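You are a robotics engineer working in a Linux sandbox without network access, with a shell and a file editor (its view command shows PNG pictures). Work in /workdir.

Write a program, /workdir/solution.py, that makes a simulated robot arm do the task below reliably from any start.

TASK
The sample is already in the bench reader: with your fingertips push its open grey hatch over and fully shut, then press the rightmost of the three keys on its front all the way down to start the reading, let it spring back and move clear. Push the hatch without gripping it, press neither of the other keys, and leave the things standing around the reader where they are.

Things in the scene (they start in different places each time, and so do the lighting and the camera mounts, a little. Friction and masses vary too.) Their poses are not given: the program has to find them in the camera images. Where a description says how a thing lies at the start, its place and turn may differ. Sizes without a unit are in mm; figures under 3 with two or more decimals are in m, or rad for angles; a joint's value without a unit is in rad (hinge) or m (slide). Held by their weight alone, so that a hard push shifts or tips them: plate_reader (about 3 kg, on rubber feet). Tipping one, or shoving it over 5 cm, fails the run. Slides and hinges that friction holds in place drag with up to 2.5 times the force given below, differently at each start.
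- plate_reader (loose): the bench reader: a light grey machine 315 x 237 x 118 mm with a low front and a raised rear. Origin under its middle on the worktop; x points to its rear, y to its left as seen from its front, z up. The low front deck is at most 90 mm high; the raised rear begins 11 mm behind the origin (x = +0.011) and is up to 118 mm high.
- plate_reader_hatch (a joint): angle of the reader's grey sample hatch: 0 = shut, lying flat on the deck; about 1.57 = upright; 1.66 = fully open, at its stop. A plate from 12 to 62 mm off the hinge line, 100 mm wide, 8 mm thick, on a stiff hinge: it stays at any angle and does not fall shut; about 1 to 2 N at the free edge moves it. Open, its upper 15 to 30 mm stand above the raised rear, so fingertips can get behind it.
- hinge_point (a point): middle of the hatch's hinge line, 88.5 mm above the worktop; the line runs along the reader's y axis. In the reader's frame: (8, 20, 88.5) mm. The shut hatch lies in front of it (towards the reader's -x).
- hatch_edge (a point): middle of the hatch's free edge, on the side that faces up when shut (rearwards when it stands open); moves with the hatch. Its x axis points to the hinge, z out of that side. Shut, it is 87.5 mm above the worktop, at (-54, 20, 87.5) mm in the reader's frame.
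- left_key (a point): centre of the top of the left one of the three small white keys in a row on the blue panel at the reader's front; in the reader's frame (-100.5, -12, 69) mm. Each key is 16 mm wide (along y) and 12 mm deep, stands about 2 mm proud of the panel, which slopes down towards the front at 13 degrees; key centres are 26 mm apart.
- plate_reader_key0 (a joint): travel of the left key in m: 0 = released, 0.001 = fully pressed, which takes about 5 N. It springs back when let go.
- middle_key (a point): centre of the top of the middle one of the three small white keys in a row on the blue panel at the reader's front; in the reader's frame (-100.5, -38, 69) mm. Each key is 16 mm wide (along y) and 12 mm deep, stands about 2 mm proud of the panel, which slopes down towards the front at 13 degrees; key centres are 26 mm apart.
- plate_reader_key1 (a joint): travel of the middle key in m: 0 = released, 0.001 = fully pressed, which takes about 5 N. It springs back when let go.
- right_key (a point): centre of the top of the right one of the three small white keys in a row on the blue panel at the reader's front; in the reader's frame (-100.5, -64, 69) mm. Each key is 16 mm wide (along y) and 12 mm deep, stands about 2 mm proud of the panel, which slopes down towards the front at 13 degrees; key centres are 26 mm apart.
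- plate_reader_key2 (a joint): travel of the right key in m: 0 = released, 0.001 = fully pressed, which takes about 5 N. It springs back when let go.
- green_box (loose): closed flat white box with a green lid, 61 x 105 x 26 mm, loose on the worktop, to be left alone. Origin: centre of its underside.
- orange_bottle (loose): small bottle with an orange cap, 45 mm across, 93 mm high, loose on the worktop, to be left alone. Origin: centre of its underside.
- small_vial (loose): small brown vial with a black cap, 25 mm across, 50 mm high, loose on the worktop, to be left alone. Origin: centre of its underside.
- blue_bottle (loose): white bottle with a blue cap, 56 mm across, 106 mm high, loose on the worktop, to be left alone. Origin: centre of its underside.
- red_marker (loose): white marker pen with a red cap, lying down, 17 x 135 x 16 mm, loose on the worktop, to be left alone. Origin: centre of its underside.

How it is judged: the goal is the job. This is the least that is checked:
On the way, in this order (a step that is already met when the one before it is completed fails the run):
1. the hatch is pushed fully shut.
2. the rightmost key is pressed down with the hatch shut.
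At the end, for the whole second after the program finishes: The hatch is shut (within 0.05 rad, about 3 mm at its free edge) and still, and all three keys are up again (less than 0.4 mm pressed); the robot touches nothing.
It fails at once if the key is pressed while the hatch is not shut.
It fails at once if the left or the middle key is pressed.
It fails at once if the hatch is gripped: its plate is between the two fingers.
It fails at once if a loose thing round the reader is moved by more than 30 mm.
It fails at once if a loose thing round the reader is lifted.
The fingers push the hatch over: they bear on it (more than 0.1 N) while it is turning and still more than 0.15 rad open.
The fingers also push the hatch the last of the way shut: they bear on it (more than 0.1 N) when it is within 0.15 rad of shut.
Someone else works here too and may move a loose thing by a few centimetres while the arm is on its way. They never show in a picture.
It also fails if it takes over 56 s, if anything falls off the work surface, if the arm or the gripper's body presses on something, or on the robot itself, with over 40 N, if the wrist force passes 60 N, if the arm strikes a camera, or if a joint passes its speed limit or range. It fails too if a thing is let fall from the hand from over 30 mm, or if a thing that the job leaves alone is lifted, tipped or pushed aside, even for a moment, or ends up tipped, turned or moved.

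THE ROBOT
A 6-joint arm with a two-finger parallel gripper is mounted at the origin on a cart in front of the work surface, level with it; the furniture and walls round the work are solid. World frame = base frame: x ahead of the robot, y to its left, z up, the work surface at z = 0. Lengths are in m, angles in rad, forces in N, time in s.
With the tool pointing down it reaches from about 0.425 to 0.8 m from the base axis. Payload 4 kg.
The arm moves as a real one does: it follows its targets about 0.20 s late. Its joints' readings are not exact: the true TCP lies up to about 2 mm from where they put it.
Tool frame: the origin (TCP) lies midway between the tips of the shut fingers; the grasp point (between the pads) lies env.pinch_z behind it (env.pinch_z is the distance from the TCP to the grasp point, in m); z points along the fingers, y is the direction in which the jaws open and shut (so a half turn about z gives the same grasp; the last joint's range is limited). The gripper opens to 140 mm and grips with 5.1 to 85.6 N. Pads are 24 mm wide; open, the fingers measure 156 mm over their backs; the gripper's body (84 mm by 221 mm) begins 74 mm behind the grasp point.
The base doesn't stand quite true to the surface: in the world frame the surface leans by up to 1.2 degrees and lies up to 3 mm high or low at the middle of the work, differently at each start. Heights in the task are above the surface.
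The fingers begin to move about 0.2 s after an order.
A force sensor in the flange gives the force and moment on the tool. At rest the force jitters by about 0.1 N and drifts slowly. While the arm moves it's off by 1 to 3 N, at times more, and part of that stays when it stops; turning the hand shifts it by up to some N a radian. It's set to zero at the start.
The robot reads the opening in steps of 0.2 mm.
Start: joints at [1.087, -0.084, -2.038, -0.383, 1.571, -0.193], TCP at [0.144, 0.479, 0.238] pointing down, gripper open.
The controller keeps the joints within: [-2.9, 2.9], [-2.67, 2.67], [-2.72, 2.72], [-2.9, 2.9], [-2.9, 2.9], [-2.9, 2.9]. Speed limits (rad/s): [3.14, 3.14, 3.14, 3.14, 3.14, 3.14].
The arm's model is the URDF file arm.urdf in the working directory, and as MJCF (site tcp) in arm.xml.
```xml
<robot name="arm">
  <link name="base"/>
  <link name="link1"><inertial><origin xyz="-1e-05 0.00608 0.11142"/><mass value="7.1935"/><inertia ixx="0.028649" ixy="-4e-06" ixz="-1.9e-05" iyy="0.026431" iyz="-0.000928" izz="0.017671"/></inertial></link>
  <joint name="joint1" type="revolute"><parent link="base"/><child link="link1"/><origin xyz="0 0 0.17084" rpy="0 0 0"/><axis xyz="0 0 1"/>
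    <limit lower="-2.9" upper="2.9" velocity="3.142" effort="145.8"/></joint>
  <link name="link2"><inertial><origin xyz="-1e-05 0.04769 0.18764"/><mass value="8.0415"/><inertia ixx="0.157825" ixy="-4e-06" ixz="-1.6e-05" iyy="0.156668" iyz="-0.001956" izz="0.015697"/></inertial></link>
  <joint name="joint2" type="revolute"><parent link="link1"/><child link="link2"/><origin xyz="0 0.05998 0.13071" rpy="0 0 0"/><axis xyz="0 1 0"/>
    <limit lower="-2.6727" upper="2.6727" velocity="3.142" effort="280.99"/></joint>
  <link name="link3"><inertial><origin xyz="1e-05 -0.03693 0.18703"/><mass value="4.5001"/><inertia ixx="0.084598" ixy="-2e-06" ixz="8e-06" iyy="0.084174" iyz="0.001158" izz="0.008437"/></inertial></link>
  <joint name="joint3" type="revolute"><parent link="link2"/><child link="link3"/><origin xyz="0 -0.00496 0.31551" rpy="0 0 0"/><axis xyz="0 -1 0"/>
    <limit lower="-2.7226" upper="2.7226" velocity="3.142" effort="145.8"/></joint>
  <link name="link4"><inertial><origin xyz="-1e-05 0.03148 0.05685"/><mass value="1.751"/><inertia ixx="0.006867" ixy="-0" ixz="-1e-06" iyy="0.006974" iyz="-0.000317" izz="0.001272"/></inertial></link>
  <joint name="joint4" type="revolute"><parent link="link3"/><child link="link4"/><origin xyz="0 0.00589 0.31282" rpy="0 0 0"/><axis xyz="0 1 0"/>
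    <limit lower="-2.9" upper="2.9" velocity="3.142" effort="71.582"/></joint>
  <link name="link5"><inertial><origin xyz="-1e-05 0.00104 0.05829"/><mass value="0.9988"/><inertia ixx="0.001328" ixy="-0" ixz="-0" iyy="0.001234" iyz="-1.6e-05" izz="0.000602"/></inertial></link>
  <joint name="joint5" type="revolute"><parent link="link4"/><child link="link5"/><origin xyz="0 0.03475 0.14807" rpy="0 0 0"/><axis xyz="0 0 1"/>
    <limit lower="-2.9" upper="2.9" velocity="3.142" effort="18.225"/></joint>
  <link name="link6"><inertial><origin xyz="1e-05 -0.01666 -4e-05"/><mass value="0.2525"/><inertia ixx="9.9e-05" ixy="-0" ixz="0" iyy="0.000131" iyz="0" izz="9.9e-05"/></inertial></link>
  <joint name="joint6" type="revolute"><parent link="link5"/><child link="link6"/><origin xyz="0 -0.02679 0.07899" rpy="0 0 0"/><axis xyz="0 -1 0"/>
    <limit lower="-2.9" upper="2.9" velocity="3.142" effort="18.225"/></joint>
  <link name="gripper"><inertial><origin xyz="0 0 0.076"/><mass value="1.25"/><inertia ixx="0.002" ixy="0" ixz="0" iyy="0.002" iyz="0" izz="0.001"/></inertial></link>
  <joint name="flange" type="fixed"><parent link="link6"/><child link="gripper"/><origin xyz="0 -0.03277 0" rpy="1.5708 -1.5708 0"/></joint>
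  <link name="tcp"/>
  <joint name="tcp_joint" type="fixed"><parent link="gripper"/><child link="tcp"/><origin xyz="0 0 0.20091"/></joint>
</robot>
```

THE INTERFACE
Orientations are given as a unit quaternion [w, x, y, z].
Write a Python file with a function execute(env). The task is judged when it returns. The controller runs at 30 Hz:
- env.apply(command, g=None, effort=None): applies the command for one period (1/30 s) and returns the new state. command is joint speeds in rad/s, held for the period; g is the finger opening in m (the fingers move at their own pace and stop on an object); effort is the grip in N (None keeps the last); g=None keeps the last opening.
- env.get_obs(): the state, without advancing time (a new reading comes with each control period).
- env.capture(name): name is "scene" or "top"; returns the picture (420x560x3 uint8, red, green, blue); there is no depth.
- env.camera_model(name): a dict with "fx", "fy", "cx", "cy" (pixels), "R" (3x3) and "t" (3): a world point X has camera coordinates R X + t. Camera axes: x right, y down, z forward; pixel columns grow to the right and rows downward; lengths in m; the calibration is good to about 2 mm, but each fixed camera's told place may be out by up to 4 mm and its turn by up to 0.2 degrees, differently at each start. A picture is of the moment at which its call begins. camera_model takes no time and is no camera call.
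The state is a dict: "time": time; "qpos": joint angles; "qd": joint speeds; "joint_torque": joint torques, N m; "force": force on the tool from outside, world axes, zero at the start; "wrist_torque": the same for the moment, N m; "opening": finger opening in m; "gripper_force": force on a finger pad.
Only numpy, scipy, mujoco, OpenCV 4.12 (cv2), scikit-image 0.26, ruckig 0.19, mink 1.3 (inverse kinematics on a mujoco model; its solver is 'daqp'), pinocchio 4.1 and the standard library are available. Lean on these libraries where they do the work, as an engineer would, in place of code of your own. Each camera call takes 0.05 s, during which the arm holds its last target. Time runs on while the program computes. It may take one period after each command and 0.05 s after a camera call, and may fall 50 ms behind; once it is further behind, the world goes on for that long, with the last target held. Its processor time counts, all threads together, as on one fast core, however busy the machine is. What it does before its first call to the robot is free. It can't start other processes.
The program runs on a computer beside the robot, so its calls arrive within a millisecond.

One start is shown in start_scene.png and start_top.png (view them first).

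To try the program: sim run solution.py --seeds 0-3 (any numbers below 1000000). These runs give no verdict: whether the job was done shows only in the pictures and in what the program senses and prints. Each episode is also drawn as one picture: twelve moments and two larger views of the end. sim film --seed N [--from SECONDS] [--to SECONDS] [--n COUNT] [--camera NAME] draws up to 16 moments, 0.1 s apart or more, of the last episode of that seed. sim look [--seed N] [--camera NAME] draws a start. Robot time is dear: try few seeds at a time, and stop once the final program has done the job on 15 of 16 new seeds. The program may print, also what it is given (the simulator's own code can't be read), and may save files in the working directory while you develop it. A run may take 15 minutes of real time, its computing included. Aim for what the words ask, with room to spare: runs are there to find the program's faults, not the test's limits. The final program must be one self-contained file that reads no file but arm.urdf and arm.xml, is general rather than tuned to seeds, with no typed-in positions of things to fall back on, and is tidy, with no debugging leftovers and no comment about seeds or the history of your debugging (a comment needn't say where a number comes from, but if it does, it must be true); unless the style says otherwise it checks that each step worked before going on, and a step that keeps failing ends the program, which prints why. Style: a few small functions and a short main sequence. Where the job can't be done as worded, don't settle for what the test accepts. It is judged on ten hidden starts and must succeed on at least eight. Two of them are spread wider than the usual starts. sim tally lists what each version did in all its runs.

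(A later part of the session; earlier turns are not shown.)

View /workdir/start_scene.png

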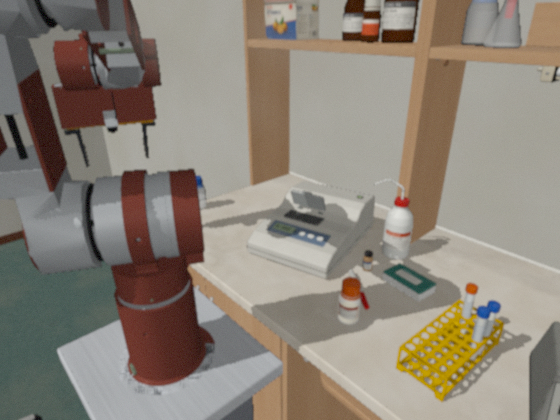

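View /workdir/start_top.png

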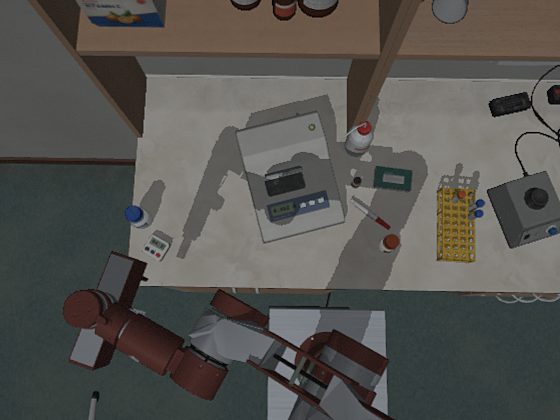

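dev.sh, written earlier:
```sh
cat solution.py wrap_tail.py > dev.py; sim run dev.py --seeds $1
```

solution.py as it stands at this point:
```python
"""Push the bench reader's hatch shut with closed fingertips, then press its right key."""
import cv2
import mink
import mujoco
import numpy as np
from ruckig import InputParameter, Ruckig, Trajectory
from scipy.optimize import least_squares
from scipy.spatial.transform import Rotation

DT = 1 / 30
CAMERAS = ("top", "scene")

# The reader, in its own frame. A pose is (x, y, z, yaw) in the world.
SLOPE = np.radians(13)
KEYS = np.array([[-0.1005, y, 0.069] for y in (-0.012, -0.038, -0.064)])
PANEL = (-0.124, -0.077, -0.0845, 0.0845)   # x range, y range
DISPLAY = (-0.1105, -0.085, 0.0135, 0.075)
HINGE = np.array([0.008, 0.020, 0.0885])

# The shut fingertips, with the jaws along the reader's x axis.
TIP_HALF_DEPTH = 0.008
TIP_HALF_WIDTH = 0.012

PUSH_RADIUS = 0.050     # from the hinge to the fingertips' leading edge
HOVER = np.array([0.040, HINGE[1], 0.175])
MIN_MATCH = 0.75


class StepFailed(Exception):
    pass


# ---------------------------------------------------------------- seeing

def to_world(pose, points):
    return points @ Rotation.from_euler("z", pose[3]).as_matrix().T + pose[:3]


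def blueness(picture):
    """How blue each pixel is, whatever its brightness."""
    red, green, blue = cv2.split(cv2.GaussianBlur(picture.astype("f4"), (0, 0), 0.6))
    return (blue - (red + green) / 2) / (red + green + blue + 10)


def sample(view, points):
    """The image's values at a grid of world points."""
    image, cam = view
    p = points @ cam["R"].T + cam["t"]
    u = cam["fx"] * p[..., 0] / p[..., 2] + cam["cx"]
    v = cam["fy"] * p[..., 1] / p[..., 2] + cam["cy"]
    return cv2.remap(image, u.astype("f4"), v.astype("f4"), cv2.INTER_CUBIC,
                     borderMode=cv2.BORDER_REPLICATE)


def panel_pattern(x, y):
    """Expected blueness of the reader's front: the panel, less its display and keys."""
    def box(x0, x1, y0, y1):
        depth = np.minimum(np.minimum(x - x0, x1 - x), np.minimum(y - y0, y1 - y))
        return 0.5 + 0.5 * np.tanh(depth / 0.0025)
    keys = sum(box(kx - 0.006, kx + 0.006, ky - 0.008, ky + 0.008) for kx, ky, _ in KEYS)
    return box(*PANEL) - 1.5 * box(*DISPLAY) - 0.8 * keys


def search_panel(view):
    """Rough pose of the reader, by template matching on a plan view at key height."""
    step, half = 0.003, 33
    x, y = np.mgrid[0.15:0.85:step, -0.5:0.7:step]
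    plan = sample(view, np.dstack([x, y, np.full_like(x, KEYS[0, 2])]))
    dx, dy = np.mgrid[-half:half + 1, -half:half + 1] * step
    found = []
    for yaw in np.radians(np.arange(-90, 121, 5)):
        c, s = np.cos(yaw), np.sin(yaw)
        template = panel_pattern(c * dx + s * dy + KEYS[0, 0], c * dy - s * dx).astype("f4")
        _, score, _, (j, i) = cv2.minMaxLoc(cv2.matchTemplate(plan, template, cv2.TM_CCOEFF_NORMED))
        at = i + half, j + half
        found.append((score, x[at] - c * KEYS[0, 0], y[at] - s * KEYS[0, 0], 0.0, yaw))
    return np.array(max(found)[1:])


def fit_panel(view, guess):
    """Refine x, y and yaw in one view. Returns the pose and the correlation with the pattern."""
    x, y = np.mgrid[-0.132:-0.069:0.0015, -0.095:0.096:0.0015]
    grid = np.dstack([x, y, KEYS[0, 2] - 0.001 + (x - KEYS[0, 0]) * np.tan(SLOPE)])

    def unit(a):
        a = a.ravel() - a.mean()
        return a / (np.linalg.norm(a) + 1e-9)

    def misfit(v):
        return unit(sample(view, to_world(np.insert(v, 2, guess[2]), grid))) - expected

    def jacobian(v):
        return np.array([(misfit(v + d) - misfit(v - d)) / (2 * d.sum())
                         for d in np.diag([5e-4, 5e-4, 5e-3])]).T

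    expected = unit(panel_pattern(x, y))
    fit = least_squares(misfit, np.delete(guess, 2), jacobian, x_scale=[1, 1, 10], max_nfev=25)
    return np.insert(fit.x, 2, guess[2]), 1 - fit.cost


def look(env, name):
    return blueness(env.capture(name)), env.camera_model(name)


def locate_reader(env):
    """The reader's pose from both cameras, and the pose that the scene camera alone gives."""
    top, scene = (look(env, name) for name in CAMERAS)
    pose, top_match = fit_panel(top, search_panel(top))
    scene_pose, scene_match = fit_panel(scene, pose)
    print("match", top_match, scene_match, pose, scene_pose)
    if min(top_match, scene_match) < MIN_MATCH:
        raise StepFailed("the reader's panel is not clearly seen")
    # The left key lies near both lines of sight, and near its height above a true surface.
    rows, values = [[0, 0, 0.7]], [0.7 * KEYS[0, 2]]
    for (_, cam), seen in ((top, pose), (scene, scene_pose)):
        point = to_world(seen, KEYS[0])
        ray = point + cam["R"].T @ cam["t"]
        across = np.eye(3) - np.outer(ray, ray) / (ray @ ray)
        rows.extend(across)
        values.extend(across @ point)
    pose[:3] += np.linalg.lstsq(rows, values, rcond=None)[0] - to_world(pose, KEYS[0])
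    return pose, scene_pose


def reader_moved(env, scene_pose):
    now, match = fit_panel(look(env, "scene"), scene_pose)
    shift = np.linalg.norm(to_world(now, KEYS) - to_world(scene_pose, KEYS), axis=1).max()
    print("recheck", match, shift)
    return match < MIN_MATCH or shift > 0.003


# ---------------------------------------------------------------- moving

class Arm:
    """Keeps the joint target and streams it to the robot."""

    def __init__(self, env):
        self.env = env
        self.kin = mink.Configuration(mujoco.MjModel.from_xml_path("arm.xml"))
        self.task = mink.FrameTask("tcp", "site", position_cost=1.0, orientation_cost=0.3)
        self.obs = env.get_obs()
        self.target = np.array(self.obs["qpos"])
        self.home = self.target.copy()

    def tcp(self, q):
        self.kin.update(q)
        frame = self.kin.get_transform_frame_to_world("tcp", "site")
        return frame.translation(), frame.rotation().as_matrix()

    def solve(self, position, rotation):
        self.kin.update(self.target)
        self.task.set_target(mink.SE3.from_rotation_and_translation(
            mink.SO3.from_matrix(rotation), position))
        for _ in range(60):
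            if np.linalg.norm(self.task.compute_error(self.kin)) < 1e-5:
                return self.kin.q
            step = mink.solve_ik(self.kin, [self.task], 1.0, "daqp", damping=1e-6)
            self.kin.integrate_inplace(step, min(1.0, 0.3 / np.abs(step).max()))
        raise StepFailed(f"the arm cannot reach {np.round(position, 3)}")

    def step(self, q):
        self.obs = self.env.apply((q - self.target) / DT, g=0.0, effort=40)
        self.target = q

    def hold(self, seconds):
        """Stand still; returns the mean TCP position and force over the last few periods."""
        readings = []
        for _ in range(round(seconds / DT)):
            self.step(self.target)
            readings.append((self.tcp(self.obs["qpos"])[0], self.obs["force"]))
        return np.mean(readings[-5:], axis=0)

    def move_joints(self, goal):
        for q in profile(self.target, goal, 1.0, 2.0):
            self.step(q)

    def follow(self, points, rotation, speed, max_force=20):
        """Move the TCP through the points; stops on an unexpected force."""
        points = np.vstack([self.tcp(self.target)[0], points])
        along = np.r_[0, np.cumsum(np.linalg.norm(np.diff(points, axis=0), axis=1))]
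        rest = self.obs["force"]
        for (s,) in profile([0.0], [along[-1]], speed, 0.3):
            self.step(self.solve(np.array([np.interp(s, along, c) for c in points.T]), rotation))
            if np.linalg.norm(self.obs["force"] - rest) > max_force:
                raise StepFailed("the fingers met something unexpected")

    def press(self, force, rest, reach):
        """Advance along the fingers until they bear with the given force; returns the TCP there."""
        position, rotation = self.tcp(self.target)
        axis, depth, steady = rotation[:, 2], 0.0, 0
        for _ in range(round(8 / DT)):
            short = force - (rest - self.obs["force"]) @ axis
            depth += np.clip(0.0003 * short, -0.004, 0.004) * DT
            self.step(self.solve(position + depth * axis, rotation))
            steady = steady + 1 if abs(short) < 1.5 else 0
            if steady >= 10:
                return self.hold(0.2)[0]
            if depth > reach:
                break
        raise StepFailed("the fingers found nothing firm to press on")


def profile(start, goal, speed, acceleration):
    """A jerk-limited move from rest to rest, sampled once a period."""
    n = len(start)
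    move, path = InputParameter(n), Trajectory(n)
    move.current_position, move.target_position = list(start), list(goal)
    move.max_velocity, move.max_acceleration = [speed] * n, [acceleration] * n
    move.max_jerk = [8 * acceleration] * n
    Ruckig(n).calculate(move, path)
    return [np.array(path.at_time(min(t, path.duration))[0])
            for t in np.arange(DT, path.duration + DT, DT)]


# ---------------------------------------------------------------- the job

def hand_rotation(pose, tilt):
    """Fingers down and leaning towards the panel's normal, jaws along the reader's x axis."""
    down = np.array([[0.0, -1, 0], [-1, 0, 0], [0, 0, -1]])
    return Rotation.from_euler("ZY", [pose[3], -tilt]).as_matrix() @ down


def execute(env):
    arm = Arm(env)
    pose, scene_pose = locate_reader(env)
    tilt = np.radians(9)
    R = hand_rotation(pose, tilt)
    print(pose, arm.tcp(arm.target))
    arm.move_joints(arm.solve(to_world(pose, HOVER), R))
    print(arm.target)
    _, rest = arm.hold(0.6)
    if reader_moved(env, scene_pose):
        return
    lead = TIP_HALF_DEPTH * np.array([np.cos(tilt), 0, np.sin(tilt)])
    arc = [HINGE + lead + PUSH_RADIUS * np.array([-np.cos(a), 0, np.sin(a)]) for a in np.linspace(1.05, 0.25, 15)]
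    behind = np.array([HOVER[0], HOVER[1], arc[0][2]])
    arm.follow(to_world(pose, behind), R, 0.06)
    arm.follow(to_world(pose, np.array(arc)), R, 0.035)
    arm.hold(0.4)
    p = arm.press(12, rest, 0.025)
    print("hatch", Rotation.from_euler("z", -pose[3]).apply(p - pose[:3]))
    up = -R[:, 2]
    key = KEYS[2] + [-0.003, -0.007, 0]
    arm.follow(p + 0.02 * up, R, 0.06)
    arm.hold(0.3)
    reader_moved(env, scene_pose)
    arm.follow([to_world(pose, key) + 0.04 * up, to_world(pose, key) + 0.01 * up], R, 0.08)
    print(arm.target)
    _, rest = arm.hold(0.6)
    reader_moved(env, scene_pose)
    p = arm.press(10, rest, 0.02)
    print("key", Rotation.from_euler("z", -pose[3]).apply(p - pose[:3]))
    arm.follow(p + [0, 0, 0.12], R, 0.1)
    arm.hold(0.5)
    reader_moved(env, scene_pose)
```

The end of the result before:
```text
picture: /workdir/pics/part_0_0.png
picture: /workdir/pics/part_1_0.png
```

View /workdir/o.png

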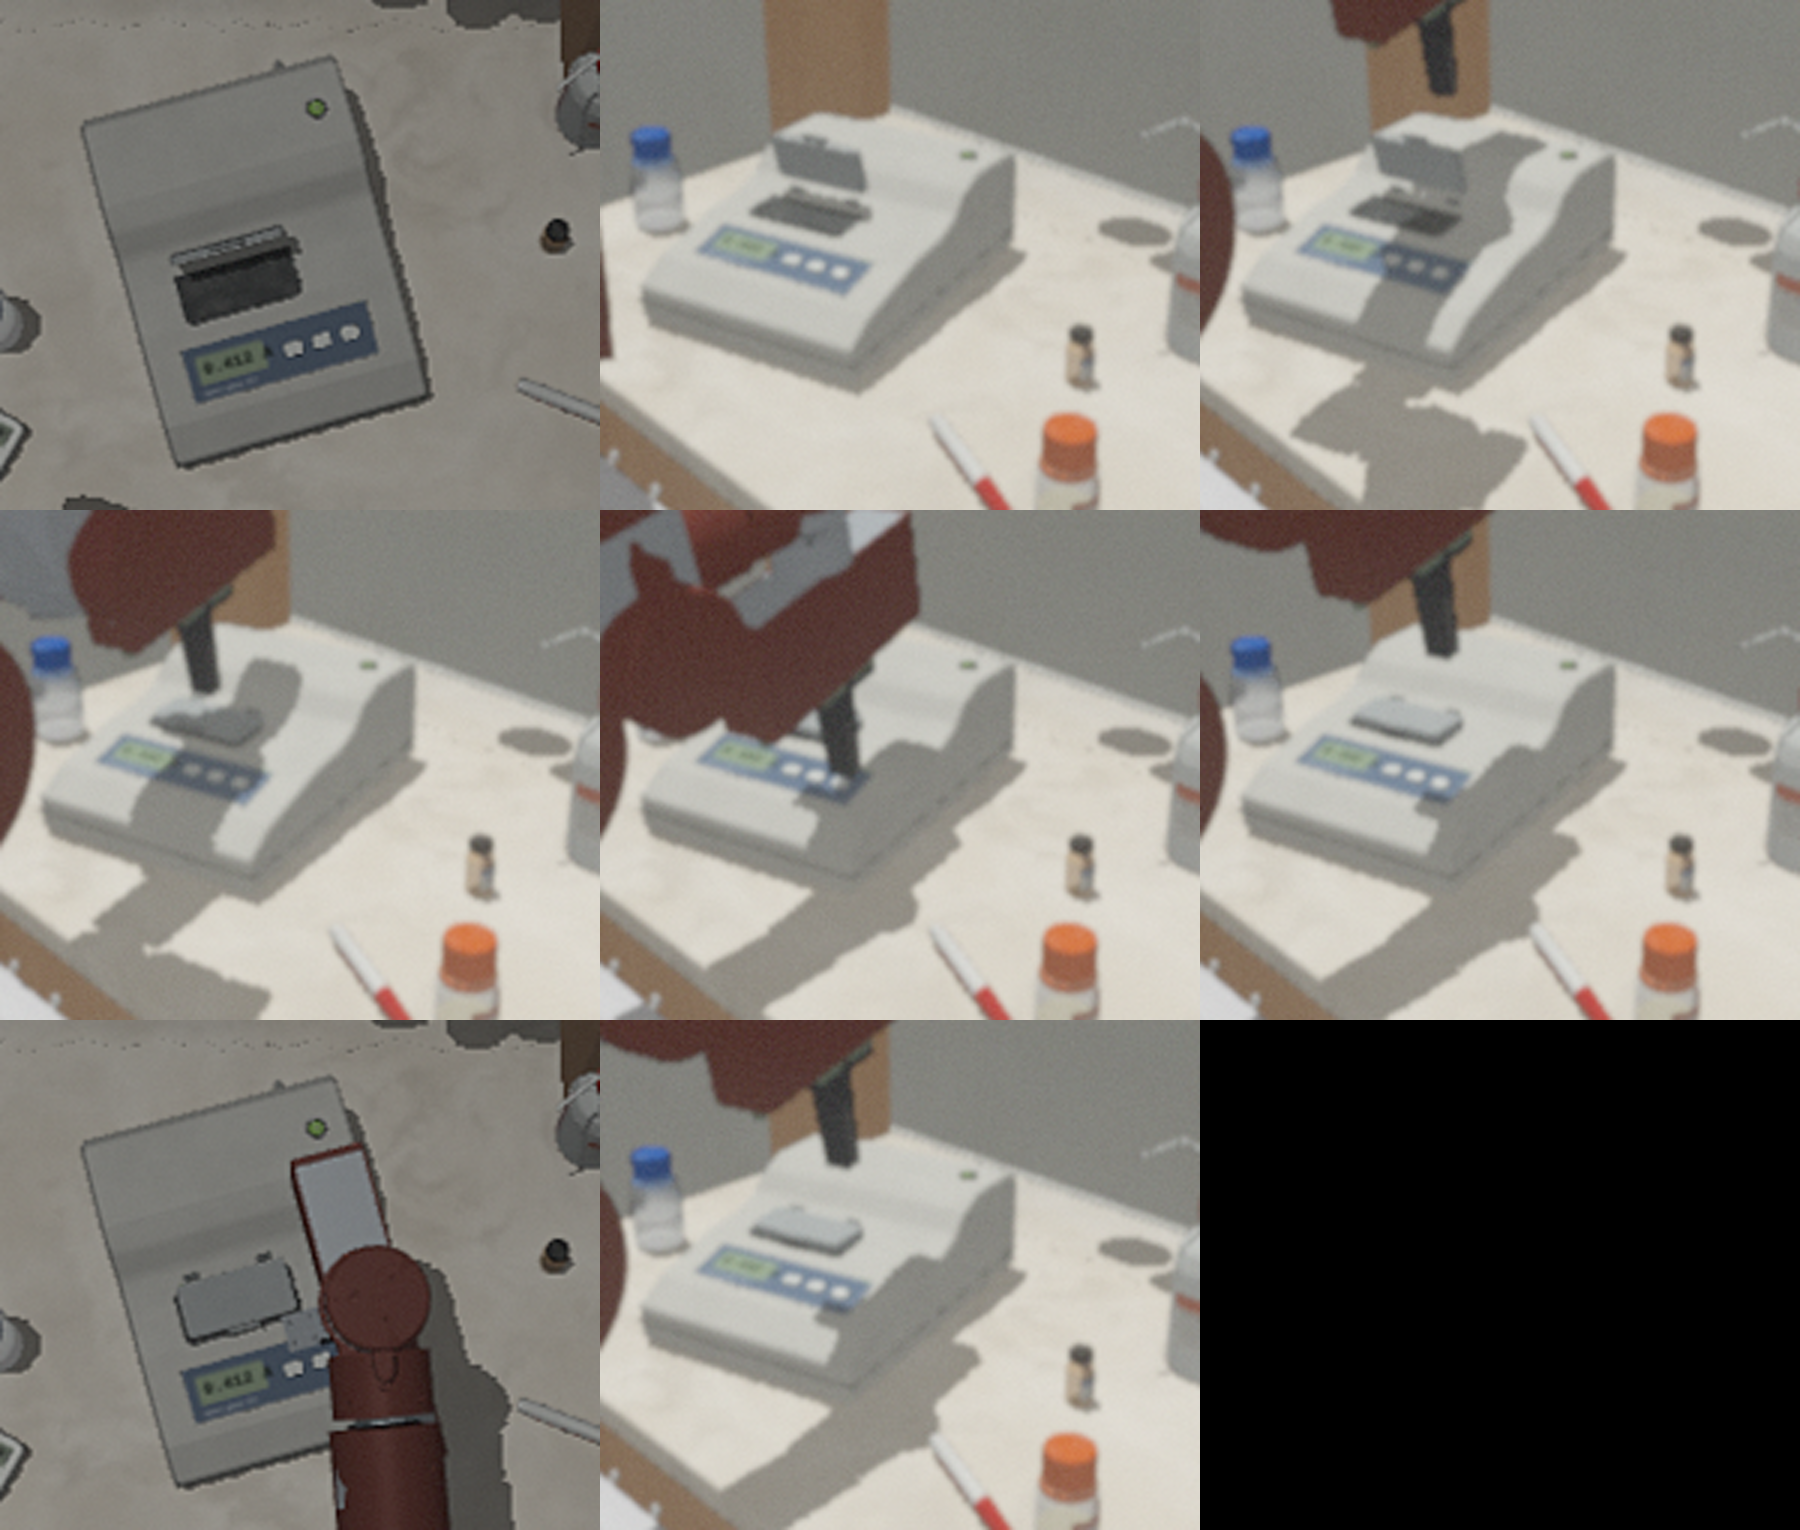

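```bash
cd /workdir; python3 - <<'E'
s=open('solution.py').read()
mid=s[s.index('class StepFailed'):s.index('def look(env')]
prof=s[s.index('def profile('):s.index('# ---------------------------------------------------------------- the job')]
head='''"""Push the bench reader's hatch shut with closed fingertips, then press its right key.

The reader is found from its blue panel in both cameras. The shut fingers go down behind the
hatch, sweep it over along an arc about the hinge and press it home by force. The key is pressed
by force too, and counts as pressed only if its springy travel is felt.
"""
import cv2
import mink
import mujoco
import numpy as np
from ruckig import InputParameter, Ruckig, Trajectory
from scipy.optimize import least_squares
from scipy.spatial.transform import Rotation

DT = 1 / 30
UP = np.array([0.0, 0.0, 1.0])

# The reader, in its own frame. A pose is (x, y, z, yaw) in the world.
SLOPE = np.radians(13)
KEYS = np.array([[-0.1005, y, 0.069] for y in (-0.012, -0.038, -0.064)])
KEY_TRAVEL = 0.001
PANEL = (-0.124, -0.077, -0.0845, 0.0845)   # x range, y range
DISPLAY = (-0.1105, -0.085, 0.0135, 0.075)
HINGE = np.array([0.008, 0.020, 0.0885])
SHUT_HATCH_HEIGHT = 0.0875

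TIP_HALF_DEPTH = 0.008   # of the shut fingertips, along the jaws' direction
HOVER_HEIGHT = 0.180     # clears the upright hatch
PUSH_RADIUS = 0.050      # from the hinge to the fingertips' leading edge
HATCH_FORCE = 14.0
KEY_FORCE = 10.0
BUMP_FORCE = 18.0
MAX_ELBOW = 2.66
MIN_MATCH = 0.8          # correlation of a picture with the panel's pattern


'''
rest='''def look(env, name):
    return blueness(env.capture(name)), env.camera_model(name)


def triangulate(sightings):
    """The left key's place: near each (camera, point) line of sight and near its nominal height."""
    rows, values = [0.7 * UP], [0.7 * KEYS[0, 2]]
    for cam, point in sightings:
        ray = point + cam["R"].T @ cam["t"]
        across = np.eye(3) - np.outer(ray, ray) / (ray @ ray)
        rows.extend(across)
        values.extend(across @ point)
    return np.linalg.lstsq(rows, values, rcond=None)[0]


def same_place(a, b):
    return np.linalg.norm(to_world(a, KEYS) - to_world(b, KEYS), axis=1).max() < 0.003


class Reader:
    """Where the reader stands."""

    def __init__(self, env):
        self.env = env
        self.locate()

    def locate(self):
        """Needs the arm out of the top camera's way."""
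        for _ in range(3):
            top, scene = look(self.env, "top"), look(self.env, "scene")
            pose, match = fit_panel(top, search_panel(top))
            if match > MIN_MATCH:
                break
        else:
            raise StepFailed("the top camera does not show the reader's panel")
        key = to_world(pose, KEYS[0])
        sightings = [(top[1], key)]
        self.scene_pose, match = fit_panel(scene, pose)
        if match > MIN_MATCH:
            sightings.append((scene[1], to_world(self.scene_pose, KEYS[0])))
        self.pose = pose + np.append(triangulate(sightings) - key, 0)

    def seen_in_place(self):
        """Whether the scene camera, which sees under the hand, shows it where it was."""
        pose, match = fit_panel(look(self.env, "scene"), self.scene_pose)
        return match > MIN_MATCH and same_place(pose, self.scene_pose)


# ---------------------------------------------------------------- moving

'''+prof+'''class Arm:
    """Keeps the joint target and streams it to the robot, with the fingers shut."""

    def __init__(self, env):
        self.env = env
        self.kin = mink.Configuration(mujoco.MjModel.from_xml_path("arm.xml"))
        self.task = mink.FrameTask("tcp", "site", position_cost=1.0, orientation_cost=0.3)
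        self.obs = env.get_obs()
        self.home = self.target = np.array(self.obs["qpos"])
        self.rest_force = np.array(self.obs["force"])

    def tcp(self, q):
        self.kin.update(q)
        frame = self.kin.get_transform_frame_to_world("tcp", "site")
        return frame.translation(), frame.rotation().as_matrix()

    def solve(self, position, rotation, guess):
        self.kin.update(guess)
        self.task.set_target(mink.SE3.from_rotation_and_translation(
            mink.SO3.from_matrix(rotation), position))
        for _ in range(40):
            if np.linalg.norm(self.task.compute_error(self.kin)) < 1e-5:
                return self.kin.q
            step = mink.solve_ik(self.kin, [self.task], 1.0, "daqp", damping=1e-6)
            self.kin.integrate_inplace(step, 0.3 / max(np.abs(step).max(), 0.3))
        raise StepFailed(f"the arm cannot reach {np.round(position, 3)}")

    def solve_afresh(self, position, rotation):
        """Joints for a far-off goal, with the last joint well inside its range."""
        guess = np.r_[np.arctan2(position[1], position[0]), self.home[1:5], np.pi / 2]
        return self.solve(position, rotation, guess)

    def step(self, q):
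        self.obs = self.env.apply((q - self.target) / DT, g=0.0, effort=40)
        self.target = q

    def settle(self):
        """Come to rest in free air; cancel the joints' following error and zero the force."""
        states = []
        for _ in range(20):
            self.step(self.target)
            states.append(self.obs)
        self.target = np.mean([s["qpos"] for s in states[-3:]], axis=0)
        self.rest_force = np.mean([s["force"] for s in states[-6:]], axis=0)

    def move_joints(self, goal):
        for q in profile(self.target, goal, 1.4, 2.5):
            self.step(q)
        self.settle()

    def follow(self, points, speed, max_force=BUMP_FORCE):
        """Move the TCP through the points without turning the hand; stop on a bump."""
        start, rotation = self.tcp(self.target)
        points = np.vstack([start, points])
        along = np.r_[0, np.cumsum(np.linalg.norm(np.diff(points, axis=0), axis=1))]
        for (s,) in profile([0.0], [along[-1]], speed, 0.3):
            position = np.array([np.interp(s, along, column) for column in points.T])
            self.step(self.solve(position, rotation, self.target))
            if np.linalg.norm(self.obs["force"] - self.rest_force) > max_force:
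                self.step(np.array(self.obs["qpos"]))
                raise StepFailed("the fingers bumped into something")

    def rise_to(self, height):
        position = self.tcp(self.target)[0]
        if height > position[2] + 0.001:
            self.follow(np.append(position[:2], height), 0.12, max_force=np.inf)

    def press(self, force, reach):
        """Go down until the fingers stand still under the force. Returns heights and forces."""
        position, rotation = self.tcp(self.target)
        heights, forces, depth = [], [], 0.0
        while depth < reach and len(forces) * DT < 12:
            heights.append(self.tcp(self.obs["qpos"])[0][2])
            forces.append((self.obs["force"] - self.rest_force)[2])
            if len(forces) > 12 and min(forces[-12:]) > force - 1.5 and np.ptp(heights[-12:]) < 1e-4:
                return np.array(heights), np.array(forces)
            depth += np.clip(0.0003 * (force - forces[-1]), -0.004, 0.004) * DT
            self.step(self.solve(position - depth * UP, rotation, self.target))
        raise StepFailed("the fingers found nothing firm to press on")


# ---------------------------------------------------------------- the job

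def hand_rotation(pose, tilt):
    """Fingers down and tilted towards the panel's normal, jaws along the reader's x axis."""
    down = np.array([[0.0, -1, 0], [-1, 0, 0], [0, 0, -1]])
    return Rotation.from_euler("ZY", [pose[3], -tilt]).as_matrix() @ down


def choose_tilt(arm, pose):
    """Tilting lays the fingertips flatter on the key, as far as the folded elbow allows."""
    for tilt in np.radians([9, 7, 5, 3]):
        try:
            q = arm.solve_afresh(to_world(pose, KEYS[2]), hand_rotation(pose, tilt))
        except StepFailed:
            continue
        if abs(q[2]) < MAX_ELBOW:
            return tilt
    return 0.0


def approach(arm, reader, spot):
    """Bring the TCP down to spot(tilt), in the reader's frame, even if the reader gets moved."""
    confirmed = False
    for _ in range(4):
        pose = reader.pose
        tilt = choose_tilt(arm, pose)
        above = to_world(pose, np.append(spot(tilt)[:2], HOVER_HEIGHT))
        arm.move_joints(arm.solve_afresh(above, hand_rotation(pose, tilt)))
        if confirmed or reader.seen_in_place():
            arm.follow(to_world(pose, spot(tilt)), 0.08)
            arm.settle()
            if confirmed or reader.seen_in_place():
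                return tilt
        print("The reader has moved or is hidden; backing off for another look.")
        arm.rise_to(above[2])
        arm.move_joints(arm.home)
        reader.locate()
        confirmed = same_place(pose, reader.pose)
    raise StepFailed("the reader keeps moving")


def hatch_arc(tilt):
    """TCP path that takes the fingertips' leading edge round the hinge, to just above shut."""
    angles = np.linspace(1.05, 0.16, 16)
    edge = HINGE + PUSH_RADIUS * np.c_[-np.cos(angles), 0 * angles, np.sin(angles)]
    return edge + TIP_HALF_DEPTH * np.array([np.cos(tilt), 0, np.sin(tilt)])


def shut_hatch(arm, reader, _attempt):
    tilt = approach(arm, reader, lambda tilt: np.append([0.040, HINGE[1]], hatch_arc(tilt)[0, 2]))
    arm.follow(to_world(reader.pose, hatch_arc(tilt)), 0.03)
    heights, _ = arm.press(HATCH_FORCE, reach=0.020)
    error = heights[-1] - TIP_HALF_DEPTH * np.sin(tilt) - reader.pose[2] - SHUT_HATCH_HEIGHT
    if abs(error) > 0.007:
        raise StepFailed(f"the fingers stopped {error * 1e3:+.1f} mm from the shut hatch's height")
    print(f"Hatch shut: firm stop {error * 1e3:+.1f} mm from the expected height.")


def press_key(arm, reader, attempt):
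    def spot(tilt):
        # The fingertips' rear edge goes behind the key's centre by half of what the sloping
        # panel allows; they overhang the key on the right, away from the middle key.
        rearwards = 0.5 * KEY_TRAVEL / np.tan(SLOPE - tilt) - TIP_HALF_DEPTH
        nudge = [(0, 0, 0), (-0.005, 0.002, 0), (0.005, 0.002, 0)][attempt]
        return KEYS[2] + [rearwards, -0.006, 0.010] + nudge

    approach(arm, reader, spot)
    heights, forces = arm.press(KEY_FORCE, reach=0.020)
    travel = heights[np.flatnonzero(forces < 1.5)[-1]] - heights[-1]
    if travel < 0.7 * KEY_TRAVEL:
        raise StepFailed(f"the key gave way by only {travel * 1e3:.2f} mm")
    print(f"Key pressed: it gave way by {travel * 1e3:.2f} mm, then held {forces[-1]:.1f} N.")


def carry_out(step, arm, reader, attempts):
    """Try a step until it works, lifting the fingers clear after each try."""
    for attempt in range(attempts):
        try:
            return step(arm, reader, attempt)
        except StepFailed as failure:
            print(f"{step.__name__}, try {attempt + 1}: {failure}")
        finally:
            arm.rise_to(reader.pose[2] + HOVER_HEIGHT)
    raise StepFailed(f"{step.__name__} failed {attempts} times")


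def execute(env):
    arm = Arm(env)
    try:
        reader = Reader(env)
        carry_out(shut_hatch, arm, reader, attempts=2)
        carry_out(press_key, arm, reader, attempts=3)
    except StepFailed as failure:
        print(f"Stopped: {failure}")
    arm.settle()
'''
open('solution.py','w').write(head+mid+rest)
E
python3 - <<'E'
s=open('/workdir/wrap_tail.py').read()
s='''
_fit=fit_panel; _press=Arm.press; _loc=Reader.locate; _ct=choose_tilt; _M=[]; _S={}
def fit_panel(v,g):
    r=_fit(v,g); _M.append(round(float(r[1]),2)); return r
def choose_tilt(a,p):
    t=_ct(a,p); _S['t']=round(float(np.degrees(t))); return t
def _l(s):
    _loc(s); _S['p']=s.pose; print('pose',s.pose.round(4),'r',np.linalg.norm(to_world(s.pose,KEYS[2])[:2]).round(3))
Reader.locate=_l
def _p(s,*a,**k):
    h,f=_press(s,*a,**k); p=_S['p']
    print('  at',(Rotation.from_euler('z',-p[3]).apply(s.tcp(s.obs['qpos'])[0]-p[:3])*1e3).round(1),'tilt',_S['t'],'q3',s.target[2].round(2),'f0',f[5:20].mean().round(1),'F',(s.obs['force']-s.rest_force).round(1),'give',round(1e3*(h[np.flatnonzero(f<f[5:20].mean()+1.5)[-1]]-h[-1]),2),'t',round(s.obs['time'],1),_M); return h,f
Arm.press=_p
'''+s
open('/workdir/wrap_tail.py','w').write(s)
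E
bash dev.sh 1-4
```

```text
seed 1: ran (23.87 s, 0.1 s of it while the program computed)
  peaks (forces smoothed over 0.04 s; joint_speed as a share of its limit): {'wrist_N': 19.32, 'joint_speed': 0.44}
  printed:
    pose [ 0.5072  0.2307 -0.0011  0.6962] r 0.485
      at [-33.3  19.8  88.9] tilt 9 q3 -2.34 f0 1.8 F [-11.9  -4.7  14.9] give 0.48 t 10.8 [0.96, 0.91, 0.91, 0.91]
    Hatch shut: firm stop +0.1 mm from the expected height.
      at [-101.1  -70.4   68.8] tilt 9 q3 -2.44 f0 0.2 F [-7.4 -1.4 10.8] give 1.17 t 20.3 [0.96, 0.91, 0.91, 0.91, 0.9, 0.9]
    Key pressed: it gave way by 1.17 mm, then held 10.8 N.
seed 2: ran (23.79 s, 0.09 s of it while the program computed)
  peaks (forces smoothed over 0.04 s; joint_speed as a share of its limit): {'wrist_N': 20.84, 'joint_speed': 0.45}
  printed:
    pose [5.086e-01 2.661e-01 3.000e-04 3.100e-01] r 0.466
      at [-33.2  20.2  89.9] tilt 9 q3 -2.25 f0 0.5 F [-13.8  -5.3  14.7] give 0.54 t 10.8 [0.97, 0.91, 0.91, 0.91]
    Hatch shut: firm stop +1.1 mm from the expected height.
      at [-101.1  -70.2   68.5] tilt 9 q3 -2.53 f0 -0.0 F [-9.2 -2.7 11.2] give 1.04 t 20.3 [0.97, 0.91, 0.91, 0.91, 0.91, 0.89]
    Key pressed: it gave way by 1.04 mm, then held 11.2 N.
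seed 3: ran (24.8 s, 0.1 s of it while the program computed)
  peaks (forces smoothed over 0.04 s; joint_speed as a share of its limit): {'wrist_N': 20.18, 'joint_speed': 0.44}
  printed:
    pose [ 0.4433  0.2881 -0.0017  0.536 ] r 0.43
      at [-33.2  20.   88.4] tilt 9 q3 -2.43 f0 0.8 F [-11.4  -6.4  15.1] give 0.52 t 11.1 [0.97, 0.9, 0.89, 0.89]
    Hatch shut: firm stop -0.3 mm from the expected height.
      at [-101.   -70.3   66.9] tilt 9 q3 -2.65 f0 -0.1 F [-6.9 -1.7 11. ] give 1.16 t 21.2 [0.97, 0.9, 0.89, 0.89, 0.89, 0.87]
    Key pressed: it gave way by 1.16 mm, then held 11.0 N.
seed 4: ran (33.2 s, 0.2 s of it while the program computed)
  peaks (forces smoothed over 0.04 s; joint_speed as a share of its limit): {'wrist_N': 19.13, 'joint_speed': 0.45}
  printed:
    pose [0.4589 0.3054 0.002  0.3677] r 0.441
      at [-33.2  20.2  89.3] tilt 9 q3 -2.33 f0 1.1 F [-11.7  -5.6  14.4] give 0.6 t 11.1 [0.98, 0.92, 0.92, 0.91]
    Hatch shut: firm stop +0.5 mm from the expected height.
    The reader has moved or is hidden; backing off for another look.
    pose [0.4589 0.3054 0.002  0.3677] r 0.441
      at [-101.2  -70.2   68.8] tilt 9 q3 -2.62 f0 0.2 F [-7.6 -2.8 11.3] give 1.17 t 29.7 [0.98, 0.92, 0.92, 0.91, 0.91, 0.61, 0.98, 0.92]
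    Key pressed: it gave way by 1.17 mm, then held 11.3 N.
seed 1 drawn, picture: /workdir/pics/film_15_1.png
seed 2 drawn, picture: /workdir/pics/film_15_2.png
seed 3 drawn, picture: /workdir/pics/film_15_3.png
seed 4 drawn, picture: /workdir/pics/film_15_4.png
4 run
```

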